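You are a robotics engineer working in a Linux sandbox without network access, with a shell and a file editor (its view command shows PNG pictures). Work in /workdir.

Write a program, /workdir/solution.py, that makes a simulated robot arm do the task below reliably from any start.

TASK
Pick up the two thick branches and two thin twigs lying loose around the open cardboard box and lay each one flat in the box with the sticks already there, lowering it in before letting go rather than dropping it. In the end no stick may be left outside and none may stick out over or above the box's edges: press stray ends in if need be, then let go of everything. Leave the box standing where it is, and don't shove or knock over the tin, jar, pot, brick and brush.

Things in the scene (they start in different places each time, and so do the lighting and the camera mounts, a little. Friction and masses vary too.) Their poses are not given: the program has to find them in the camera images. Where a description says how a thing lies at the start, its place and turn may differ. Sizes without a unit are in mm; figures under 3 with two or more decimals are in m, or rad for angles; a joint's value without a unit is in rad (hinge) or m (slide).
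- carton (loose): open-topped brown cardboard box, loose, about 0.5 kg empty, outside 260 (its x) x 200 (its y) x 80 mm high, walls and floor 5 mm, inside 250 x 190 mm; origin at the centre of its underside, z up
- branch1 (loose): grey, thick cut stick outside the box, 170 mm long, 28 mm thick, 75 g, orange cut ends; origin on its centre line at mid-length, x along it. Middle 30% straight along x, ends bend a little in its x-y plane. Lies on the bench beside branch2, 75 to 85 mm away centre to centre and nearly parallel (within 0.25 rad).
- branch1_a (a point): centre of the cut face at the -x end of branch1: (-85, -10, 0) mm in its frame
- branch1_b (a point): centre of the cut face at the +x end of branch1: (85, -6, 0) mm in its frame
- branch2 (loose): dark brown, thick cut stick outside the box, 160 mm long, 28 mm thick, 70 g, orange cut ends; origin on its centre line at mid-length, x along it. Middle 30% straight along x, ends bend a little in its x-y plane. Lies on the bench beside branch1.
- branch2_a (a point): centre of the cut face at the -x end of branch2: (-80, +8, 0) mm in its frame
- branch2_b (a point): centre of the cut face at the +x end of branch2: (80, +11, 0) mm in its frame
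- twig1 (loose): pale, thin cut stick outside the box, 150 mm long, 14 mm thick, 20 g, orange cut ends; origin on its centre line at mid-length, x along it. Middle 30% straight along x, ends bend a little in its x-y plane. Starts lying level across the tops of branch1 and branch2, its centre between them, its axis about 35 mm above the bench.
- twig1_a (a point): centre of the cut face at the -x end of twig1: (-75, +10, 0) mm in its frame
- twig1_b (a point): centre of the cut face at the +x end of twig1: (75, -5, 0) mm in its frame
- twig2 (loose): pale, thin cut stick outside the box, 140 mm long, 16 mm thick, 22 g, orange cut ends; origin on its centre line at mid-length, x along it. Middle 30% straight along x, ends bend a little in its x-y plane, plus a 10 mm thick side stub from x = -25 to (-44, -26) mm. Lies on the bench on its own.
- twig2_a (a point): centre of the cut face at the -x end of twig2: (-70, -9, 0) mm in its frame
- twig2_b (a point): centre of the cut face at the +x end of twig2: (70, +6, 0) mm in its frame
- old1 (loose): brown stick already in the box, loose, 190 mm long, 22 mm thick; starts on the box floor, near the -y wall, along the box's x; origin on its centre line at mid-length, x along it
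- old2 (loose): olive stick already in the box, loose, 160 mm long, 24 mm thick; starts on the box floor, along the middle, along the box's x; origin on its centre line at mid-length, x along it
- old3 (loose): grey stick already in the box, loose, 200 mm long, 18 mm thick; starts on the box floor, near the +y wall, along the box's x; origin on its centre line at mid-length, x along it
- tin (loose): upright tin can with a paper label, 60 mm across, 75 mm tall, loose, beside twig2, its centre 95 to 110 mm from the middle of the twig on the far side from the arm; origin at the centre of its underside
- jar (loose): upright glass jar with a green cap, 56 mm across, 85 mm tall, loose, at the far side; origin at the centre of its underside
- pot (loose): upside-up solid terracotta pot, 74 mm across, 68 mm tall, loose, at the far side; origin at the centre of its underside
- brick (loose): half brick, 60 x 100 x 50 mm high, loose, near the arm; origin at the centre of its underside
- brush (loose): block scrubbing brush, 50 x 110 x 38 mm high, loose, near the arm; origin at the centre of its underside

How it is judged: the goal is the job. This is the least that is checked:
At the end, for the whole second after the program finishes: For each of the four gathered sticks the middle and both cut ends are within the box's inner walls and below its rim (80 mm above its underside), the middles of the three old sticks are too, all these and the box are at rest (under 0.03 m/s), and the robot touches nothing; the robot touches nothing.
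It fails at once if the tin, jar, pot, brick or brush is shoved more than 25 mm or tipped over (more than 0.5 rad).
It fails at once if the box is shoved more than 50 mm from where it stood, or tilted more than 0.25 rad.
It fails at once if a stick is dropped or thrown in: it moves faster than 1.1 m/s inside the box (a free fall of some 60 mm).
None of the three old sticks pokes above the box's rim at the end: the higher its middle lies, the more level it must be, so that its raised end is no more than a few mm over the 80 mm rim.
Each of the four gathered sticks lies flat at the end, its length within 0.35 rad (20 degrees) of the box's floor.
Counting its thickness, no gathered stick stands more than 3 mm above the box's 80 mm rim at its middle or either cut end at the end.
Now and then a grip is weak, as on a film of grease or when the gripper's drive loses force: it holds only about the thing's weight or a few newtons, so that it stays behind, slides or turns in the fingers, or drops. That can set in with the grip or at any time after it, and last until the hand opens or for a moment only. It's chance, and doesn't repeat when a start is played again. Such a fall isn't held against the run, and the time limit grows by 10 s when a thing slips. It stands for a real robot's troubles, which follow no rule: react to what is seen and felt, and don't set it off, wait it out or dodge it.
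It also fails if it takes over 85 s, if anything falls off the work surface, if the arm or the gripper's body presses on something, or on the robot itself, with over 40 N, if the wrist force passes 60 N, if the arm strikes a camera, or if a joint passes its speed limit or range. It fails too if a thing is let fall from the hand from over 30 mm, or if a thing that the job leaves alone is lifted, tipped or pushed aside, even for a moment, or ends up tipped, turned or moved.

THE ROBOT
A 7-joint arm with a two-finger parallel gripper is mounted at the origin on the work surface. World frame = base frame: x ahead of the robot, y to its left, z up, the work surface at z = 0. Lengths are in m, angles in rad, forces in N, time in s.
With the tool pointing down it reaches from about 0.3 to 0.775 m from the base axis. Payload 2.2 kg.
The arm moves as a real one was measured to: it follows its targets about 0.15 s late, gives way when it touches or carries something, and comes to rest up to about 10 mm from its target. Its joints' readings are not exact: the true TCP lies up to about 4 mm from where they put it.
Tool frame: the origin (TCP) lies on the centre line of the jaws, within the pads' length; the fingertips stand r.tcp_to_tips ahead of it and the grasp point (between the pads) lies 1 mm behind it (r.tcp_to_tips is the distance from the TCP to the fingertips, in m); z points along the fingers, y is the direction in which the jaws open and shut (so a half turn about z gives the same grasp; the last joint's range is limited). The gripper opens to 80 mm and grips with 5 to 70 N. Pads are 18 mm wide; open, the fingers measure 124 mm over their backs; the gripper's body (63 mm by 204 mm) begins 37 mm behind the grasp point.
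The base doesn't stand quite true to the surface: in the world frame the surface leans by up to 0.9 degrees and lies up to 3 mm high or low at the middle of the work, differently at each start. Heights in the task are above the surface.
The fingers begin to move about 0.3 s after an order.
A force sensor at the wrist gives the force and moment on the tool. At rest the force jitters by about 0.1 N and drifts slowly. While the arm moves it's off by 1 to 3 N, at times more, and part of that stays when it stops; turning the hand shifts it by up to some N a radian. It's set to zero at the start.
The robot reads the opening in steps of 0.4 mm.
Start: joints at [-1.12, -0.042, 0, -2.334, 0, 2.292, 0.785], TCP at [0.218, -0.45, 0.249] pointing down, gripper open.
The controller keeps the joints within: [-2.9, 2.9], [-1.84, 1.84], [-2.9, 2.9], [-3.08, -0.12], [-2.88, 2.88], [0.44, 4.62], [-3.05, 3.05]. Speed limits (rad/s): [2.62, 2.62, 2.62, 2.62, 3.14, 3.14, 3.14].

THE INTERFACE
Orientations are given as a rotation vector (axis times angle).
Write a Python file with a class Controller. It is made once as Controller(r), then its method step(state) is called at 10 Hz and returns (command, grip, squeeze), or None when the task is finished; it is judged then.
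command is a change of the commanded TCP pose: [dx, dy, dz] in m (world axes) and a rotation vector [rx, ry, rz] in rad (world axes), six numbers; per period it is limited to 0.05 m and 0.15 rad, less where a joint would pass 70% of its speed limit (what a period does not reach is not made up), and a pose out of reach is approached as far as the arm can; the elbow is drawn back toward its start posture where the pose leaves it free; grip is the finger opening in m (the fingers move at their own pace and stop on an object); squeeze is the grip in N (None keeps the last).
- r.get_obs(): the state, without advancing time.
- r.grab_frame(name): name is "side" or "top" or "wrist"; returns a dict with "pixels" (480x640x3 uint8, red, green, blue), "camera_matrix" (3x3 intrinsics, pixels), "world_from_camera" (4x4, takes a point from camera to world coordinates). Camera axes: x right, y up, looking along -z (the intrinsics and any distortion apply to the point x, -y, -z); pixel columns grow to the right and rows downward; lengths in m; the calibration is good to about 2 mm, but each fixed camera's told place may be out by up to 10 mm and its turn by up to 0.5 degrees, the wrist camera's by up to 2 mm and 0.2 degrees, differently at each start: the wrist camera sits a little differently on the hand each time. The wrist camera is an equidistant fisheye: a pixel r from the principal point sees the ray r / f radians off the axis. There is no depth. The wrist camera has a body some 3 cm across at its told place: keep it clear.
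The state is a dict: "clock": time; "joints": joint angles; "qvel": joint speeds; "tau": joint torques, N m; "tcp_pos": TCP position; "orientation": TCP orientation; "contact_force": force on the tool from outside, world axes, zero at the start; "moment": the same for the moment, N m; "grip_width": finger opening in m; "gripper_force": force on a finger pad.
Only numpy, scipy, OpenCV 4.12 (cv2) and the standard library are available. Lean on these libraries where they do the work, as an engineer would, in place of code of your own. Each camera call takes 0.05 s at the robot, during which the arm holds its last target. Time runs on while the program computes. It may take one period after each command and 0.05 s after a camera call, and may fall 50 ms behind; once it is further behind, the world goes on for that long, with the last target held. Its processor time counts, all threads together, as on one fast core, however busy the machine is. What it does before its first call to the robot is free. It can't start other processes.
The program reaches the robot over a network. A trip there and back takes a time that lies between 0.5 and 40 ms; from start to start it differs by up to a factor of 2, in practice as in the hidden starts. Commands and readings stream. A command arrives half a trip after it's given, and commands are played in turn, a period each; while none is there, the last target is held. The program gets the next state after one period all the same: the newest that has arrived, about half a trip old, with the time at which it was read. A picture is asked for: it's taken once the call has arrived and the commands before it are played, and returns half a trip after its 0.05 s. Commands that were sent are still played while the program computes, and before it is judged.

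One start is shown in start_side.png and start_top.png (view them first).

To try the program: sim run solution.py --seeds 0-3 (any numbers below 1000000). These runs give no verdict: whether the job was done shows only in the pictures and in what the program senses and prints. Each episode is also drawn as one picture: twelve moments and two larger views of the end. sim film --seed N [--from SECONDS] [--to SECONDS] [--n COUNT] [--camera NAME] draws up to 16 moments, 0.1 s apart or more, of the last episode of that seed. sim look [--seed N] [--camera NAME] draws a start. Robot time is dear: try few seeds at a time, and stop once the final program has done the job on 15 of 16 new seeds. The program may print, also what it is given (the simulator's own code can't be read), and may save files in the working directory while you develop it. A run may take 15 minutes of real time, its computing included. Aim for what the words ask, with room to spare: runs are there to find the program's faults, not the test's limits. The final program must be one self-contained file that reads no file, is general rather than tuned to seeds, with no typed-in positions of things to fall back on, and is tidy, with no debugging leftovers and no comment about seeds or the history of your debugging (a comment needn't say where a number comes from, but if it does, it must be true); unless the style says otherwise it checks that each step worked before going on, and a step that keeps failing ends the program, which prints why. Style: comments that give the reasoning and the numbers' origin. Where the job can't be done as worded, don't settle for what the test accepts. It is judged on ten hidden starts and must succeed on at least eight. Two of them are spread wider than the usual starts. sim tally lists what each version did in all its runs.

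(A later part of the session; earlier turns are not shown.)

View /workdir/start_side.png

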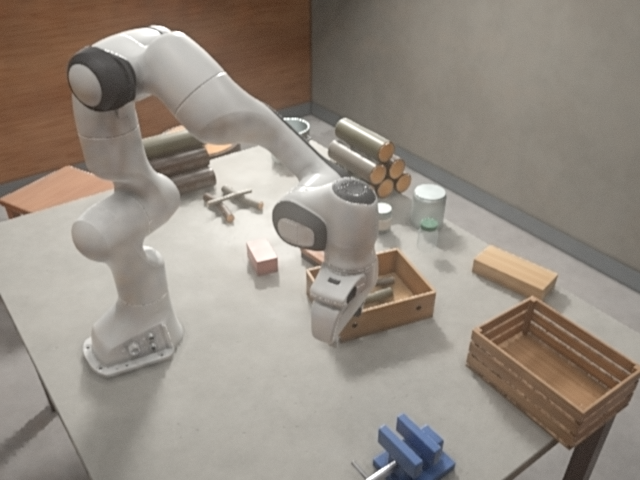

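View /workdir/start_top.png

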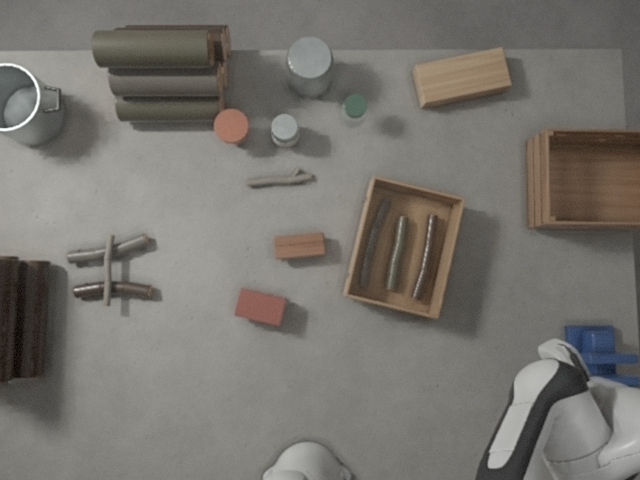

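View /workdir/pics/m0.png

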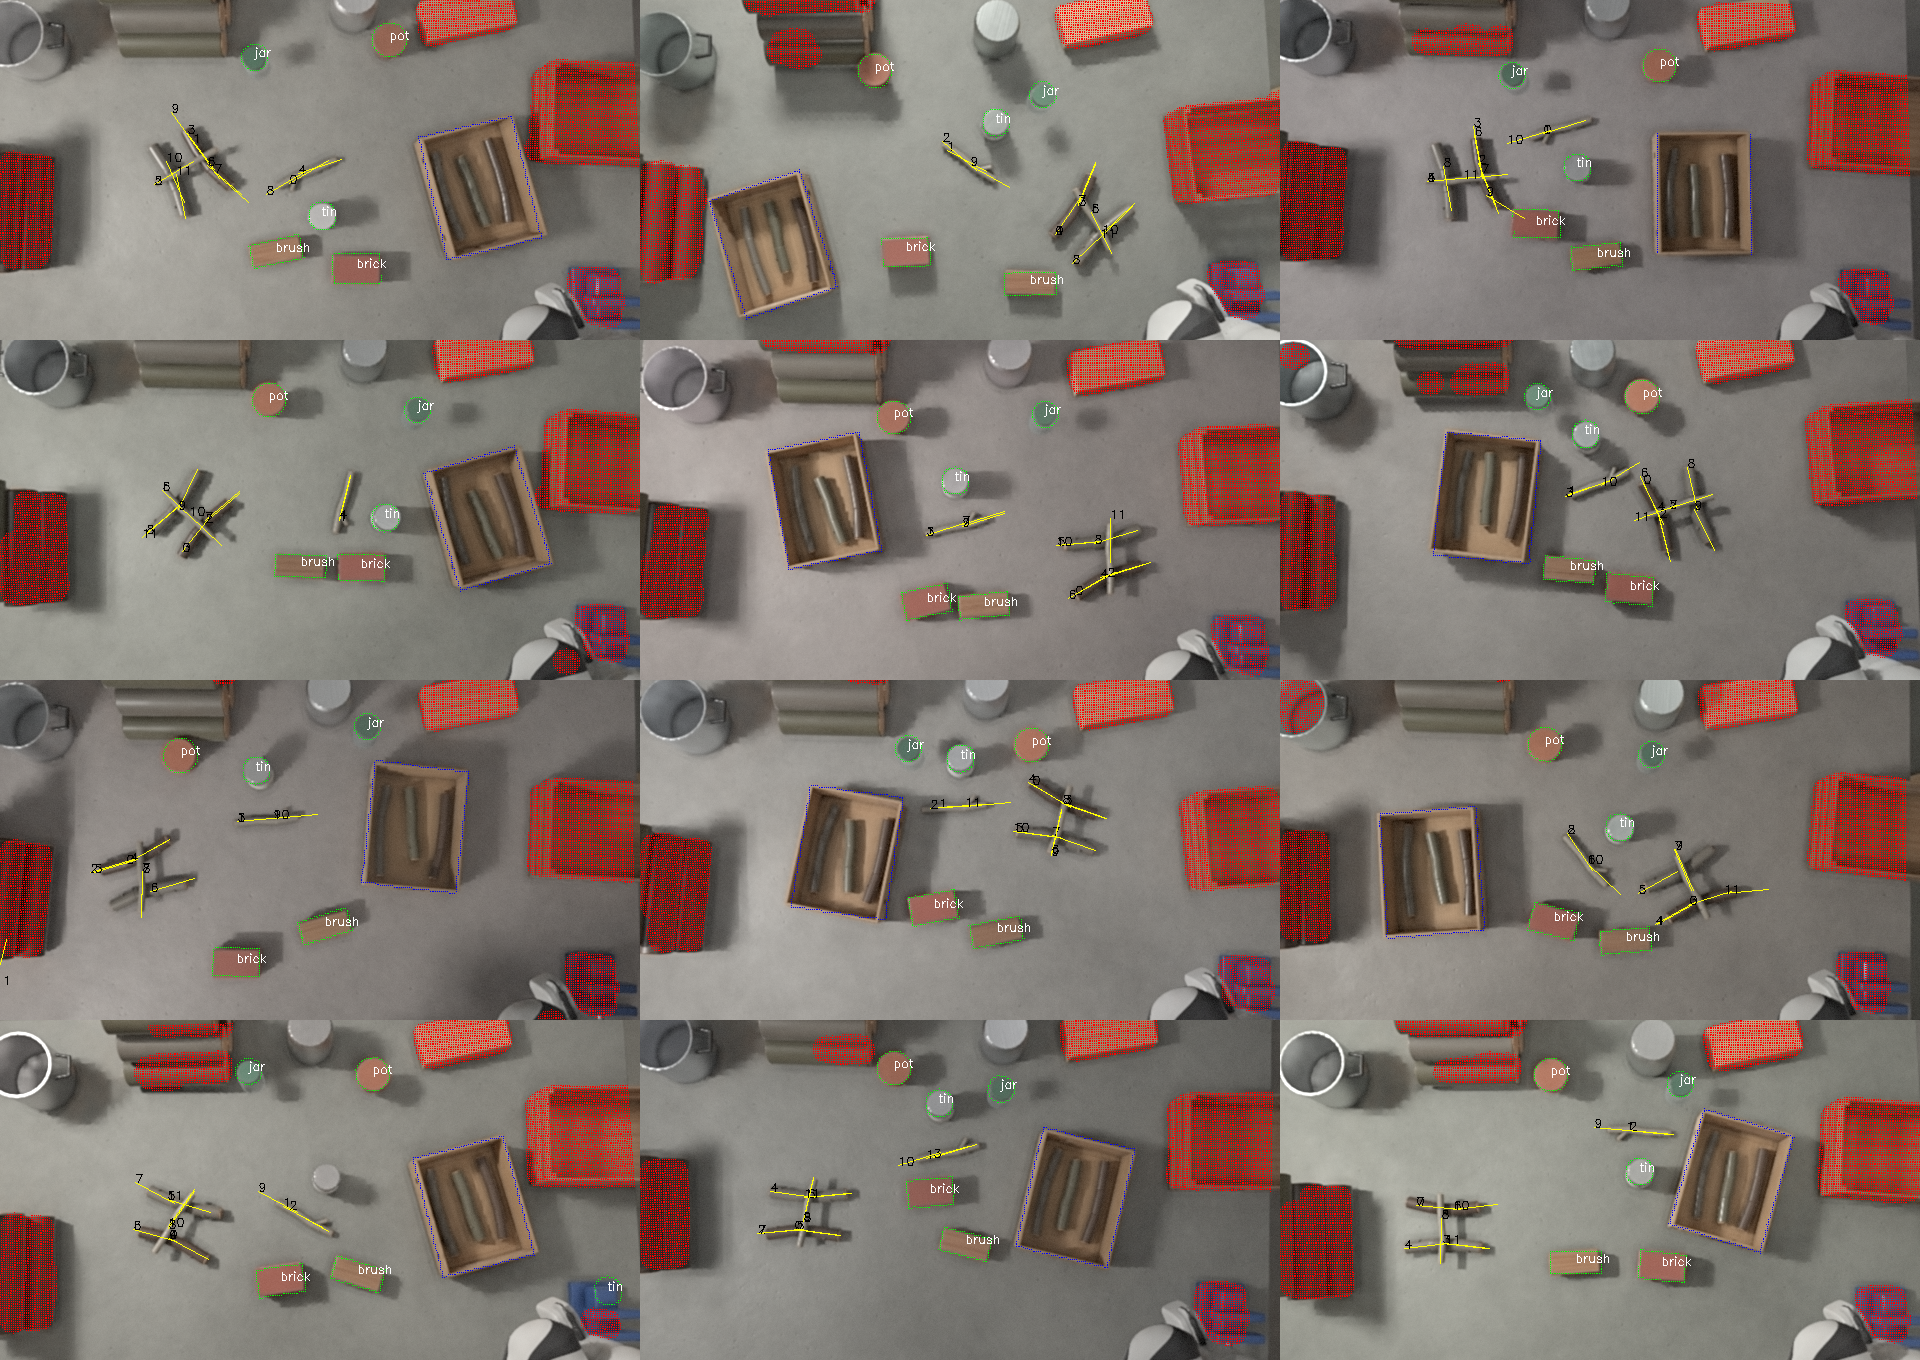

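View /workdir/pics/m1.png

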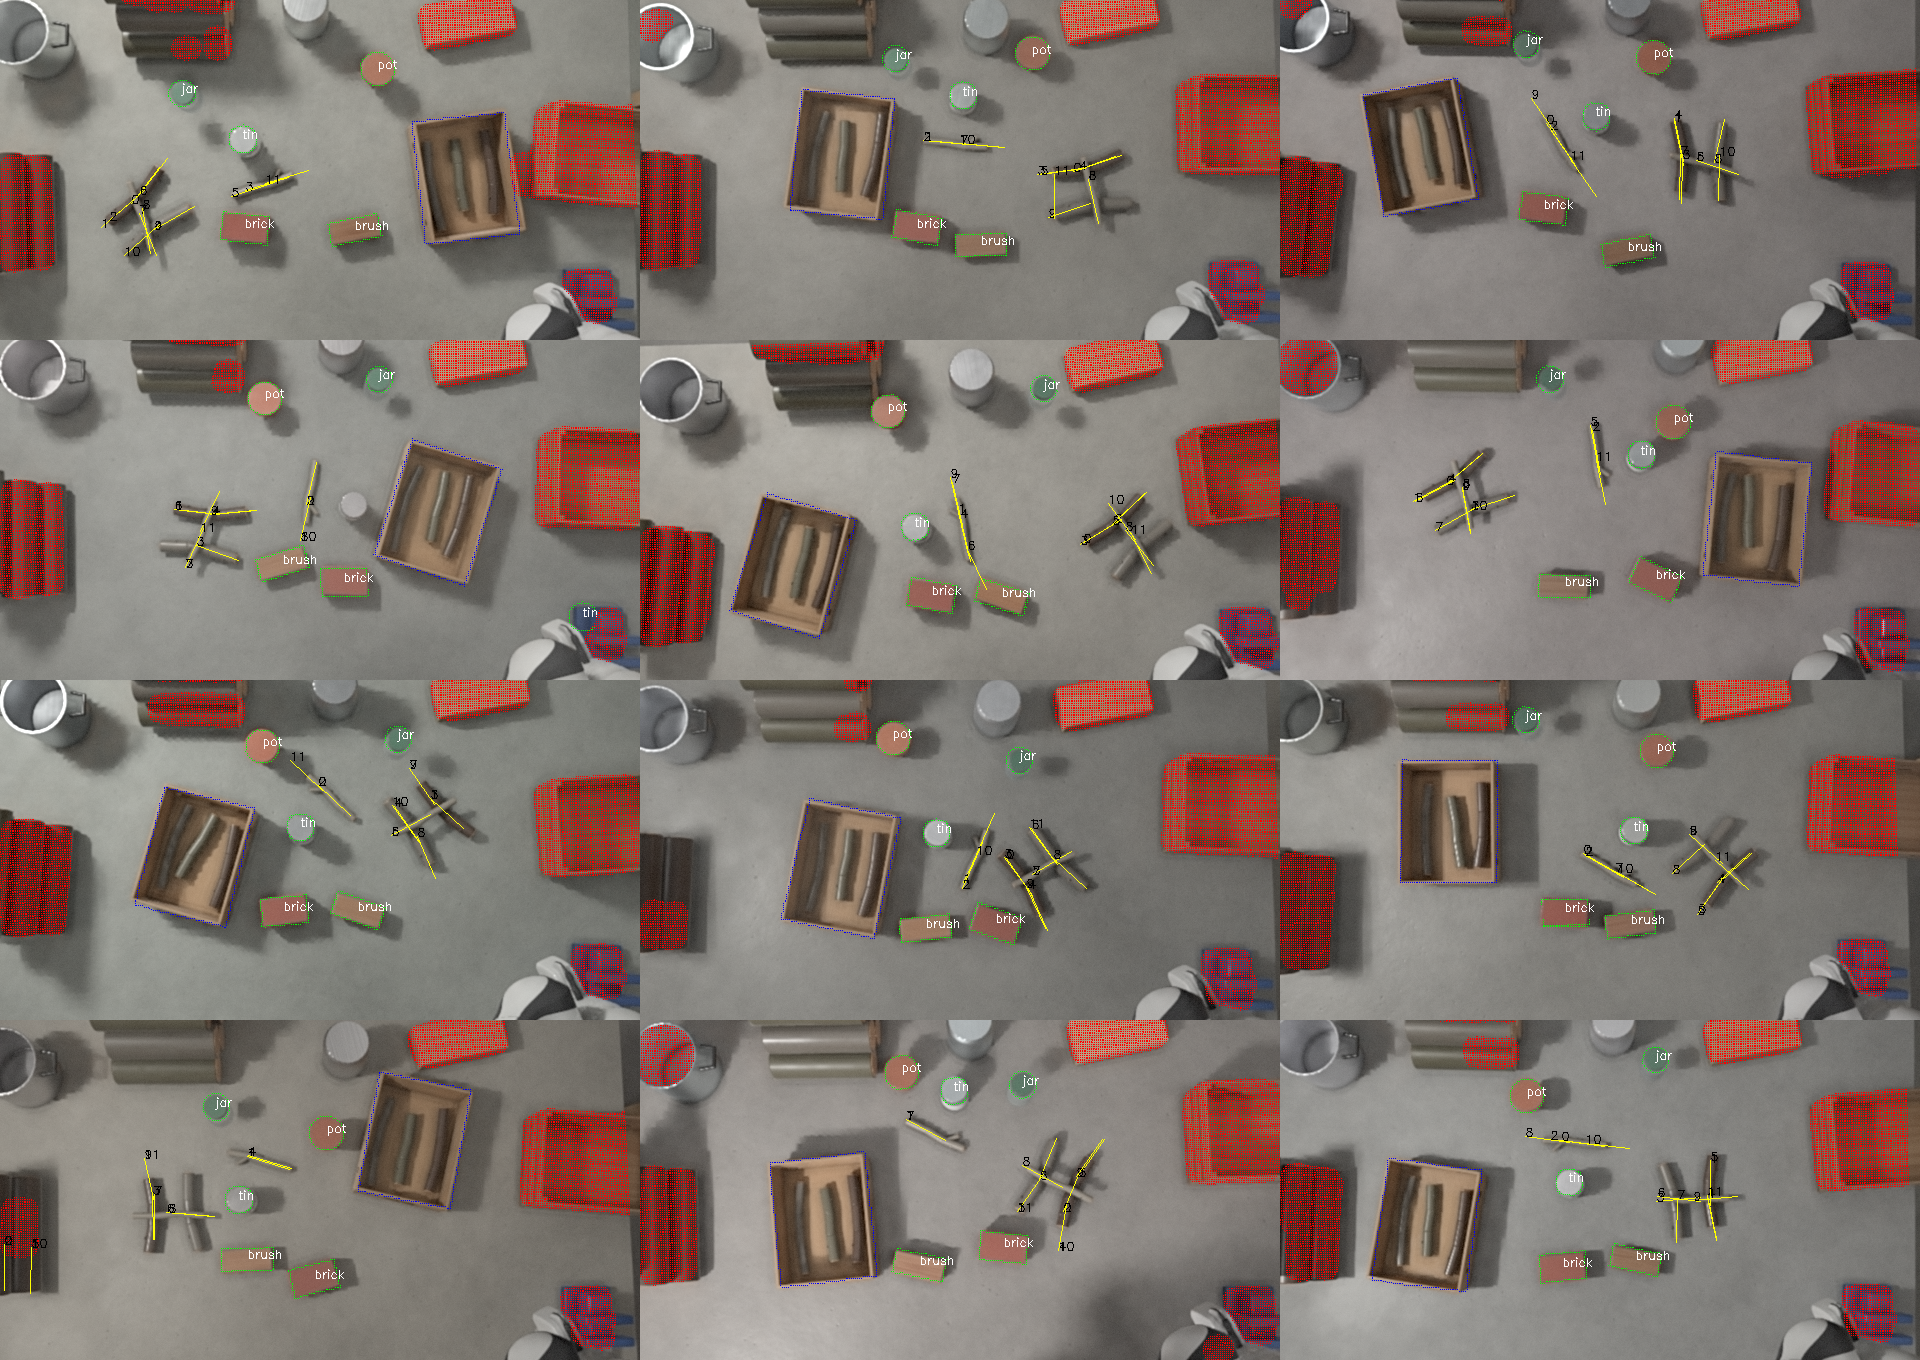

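```bash
cd /workdir; cat > dev/t3.py <<'E'
import pickle,glob,cv2,numpy as np,time,sys
sys.path.insert(0,'.')
from solution import *
ds=[pickle.load(open(f,'rb')) for f in sorted(glob.glob('data/start_*.pkl'))]
for n,d in enumerate(ds):
    v=View(d['top']); sc=Scene(v)
    uv={9:(326,218),15:(353,225)}.get(n) or v.project(np.r_[sc.things['tin'][0],0.075]).astype(int)
    b=v.layers[...,1]-np.median(v.layers[...,1]); g=v.green-np.median(v.green)
    f=lambda a:np.median(a[uv[1]-5:uv[1]+5,uv[0]-5:uv[0]+5])
    print(n,'ground %.3f tin warm %.3f bright %.2f green %.3f'%(v.ground,f(v.warm),f(b),f(g)),'logs',np.round(np.percentile(v.warm[260:310,5:40],[10,50]),2),np.round(np.percentile(b[260:310,5:40],[50,90]),2))
E
python3 dev/t3.py
```

```text
0 ground 0.067 tin warm -0.045 bright 0.35 green -0.012 logs [0.07 0.17] [-0.96 -0.82]
1 ground 0.053 tin warm -0.047 bright 0.27 green 0.001 logs [0.17 0.23] [-0.63 -0.42]
2 ground 0.048 tin warm -0.058 bright 0.20 green 0.014 logs [0.14 0.2 ] [-1.05 -0.94]
3 ground 0.058 tin warm -0.057 bright 0.26 green -0.017 logs [0.1  0.18] [-1.04 -0.93]
4 ground 0.072 tin warm -0.049 bright 0.29 green -0.003 logs [0.05 0.16] [-0.96 -0.76]
5 ground 0.062 tin warm -0.086 bright 0.32 green 0.012 logs [0.16 0.22] [-0.92 -0.67]
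6 ground 0.072 tin warm -0.064 bright 0.26 green 0.009 logs [0.15 0.21] [-0.96 -0.73]
7 ground 0.053 tin warm -0.067 bright 0.23 green -0.005 logs [0.04 0.17] [-1.01 -0.77]
8 ground 0.087 tin warm -0.094 bright 0.36 green 0.019 logs [0.08 0.23] [-1.   -0.84]
9 ground 0.067 tin warm -0.022 bright 0.20 green -0.020 logs [0.18 0.22] [-0.96 -0.85]
10 ground 0.048 tin warm -0.058 bright 0.30 green -0.015 logs [0.1  0.18] [-0.92 -0.82]
11 ground 0.062 tin warm -0.035 bright 0.24 green -0.017 logs [0.13 0.18] [-0.95 -0.79]
12 ground 0.058 tin warm -0.052 bright 0.31 green -0.013 logs [0.16 0.2 ] [-0.89 -0.57]
13 ground 0.067 tin warm -0.083 bright 0.29 green 0.004 logs [0.14 0.18] [-0.88 -0.6 ]
14 ground 0.058 tin warm -0.088 bright 0.12 green 0.006 logs [0.17 0.21] [-1.05 -0.91]
15 ground 0.038 tin warm -0.011 bright 0.25 green -0.021 logs [0.16 0.21] [-0.78 -0.44]
16 ground 0.067 tin warm -0.063 bright 0.32 green -0.013 logs [0.17 0.27] [-1.07 -0.62]
17 ground 0.058 tin warm -0.085 bright 0.20 green 0.019 logs [0.09 0.14] [-0.91 -0.82]
18 ground 0.032 tin warm -0.049 bright 0.20 green -0.020 logs [0.19 0.25] [-1.04 -0.92]
19 ground 0.048 tin warm -0.062 bright 0.44 green -0.012 logs [0.09 0.17] [-0.87 -0.77]
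20 ground 0.048 tin warm -0.036 bright 0.29 green -0.001 logs [0.1  0.19] [-1.   -0.89]
21 ground 0.093 tin warm -0.060 bright 0.25 green -0.014 logs [0.03 0.12] [-0.85 -0.73]
22 ground 0.062 tin warm -0.099 bright 0.28 green 0.011 logs [0.16 0.2 ] [-0.89 -0.57]
23 ground 0.032 tin warm -0.034 bright 0.35 green -0.012 logs [0.08 0.22] [-0.98 -0.76]
```

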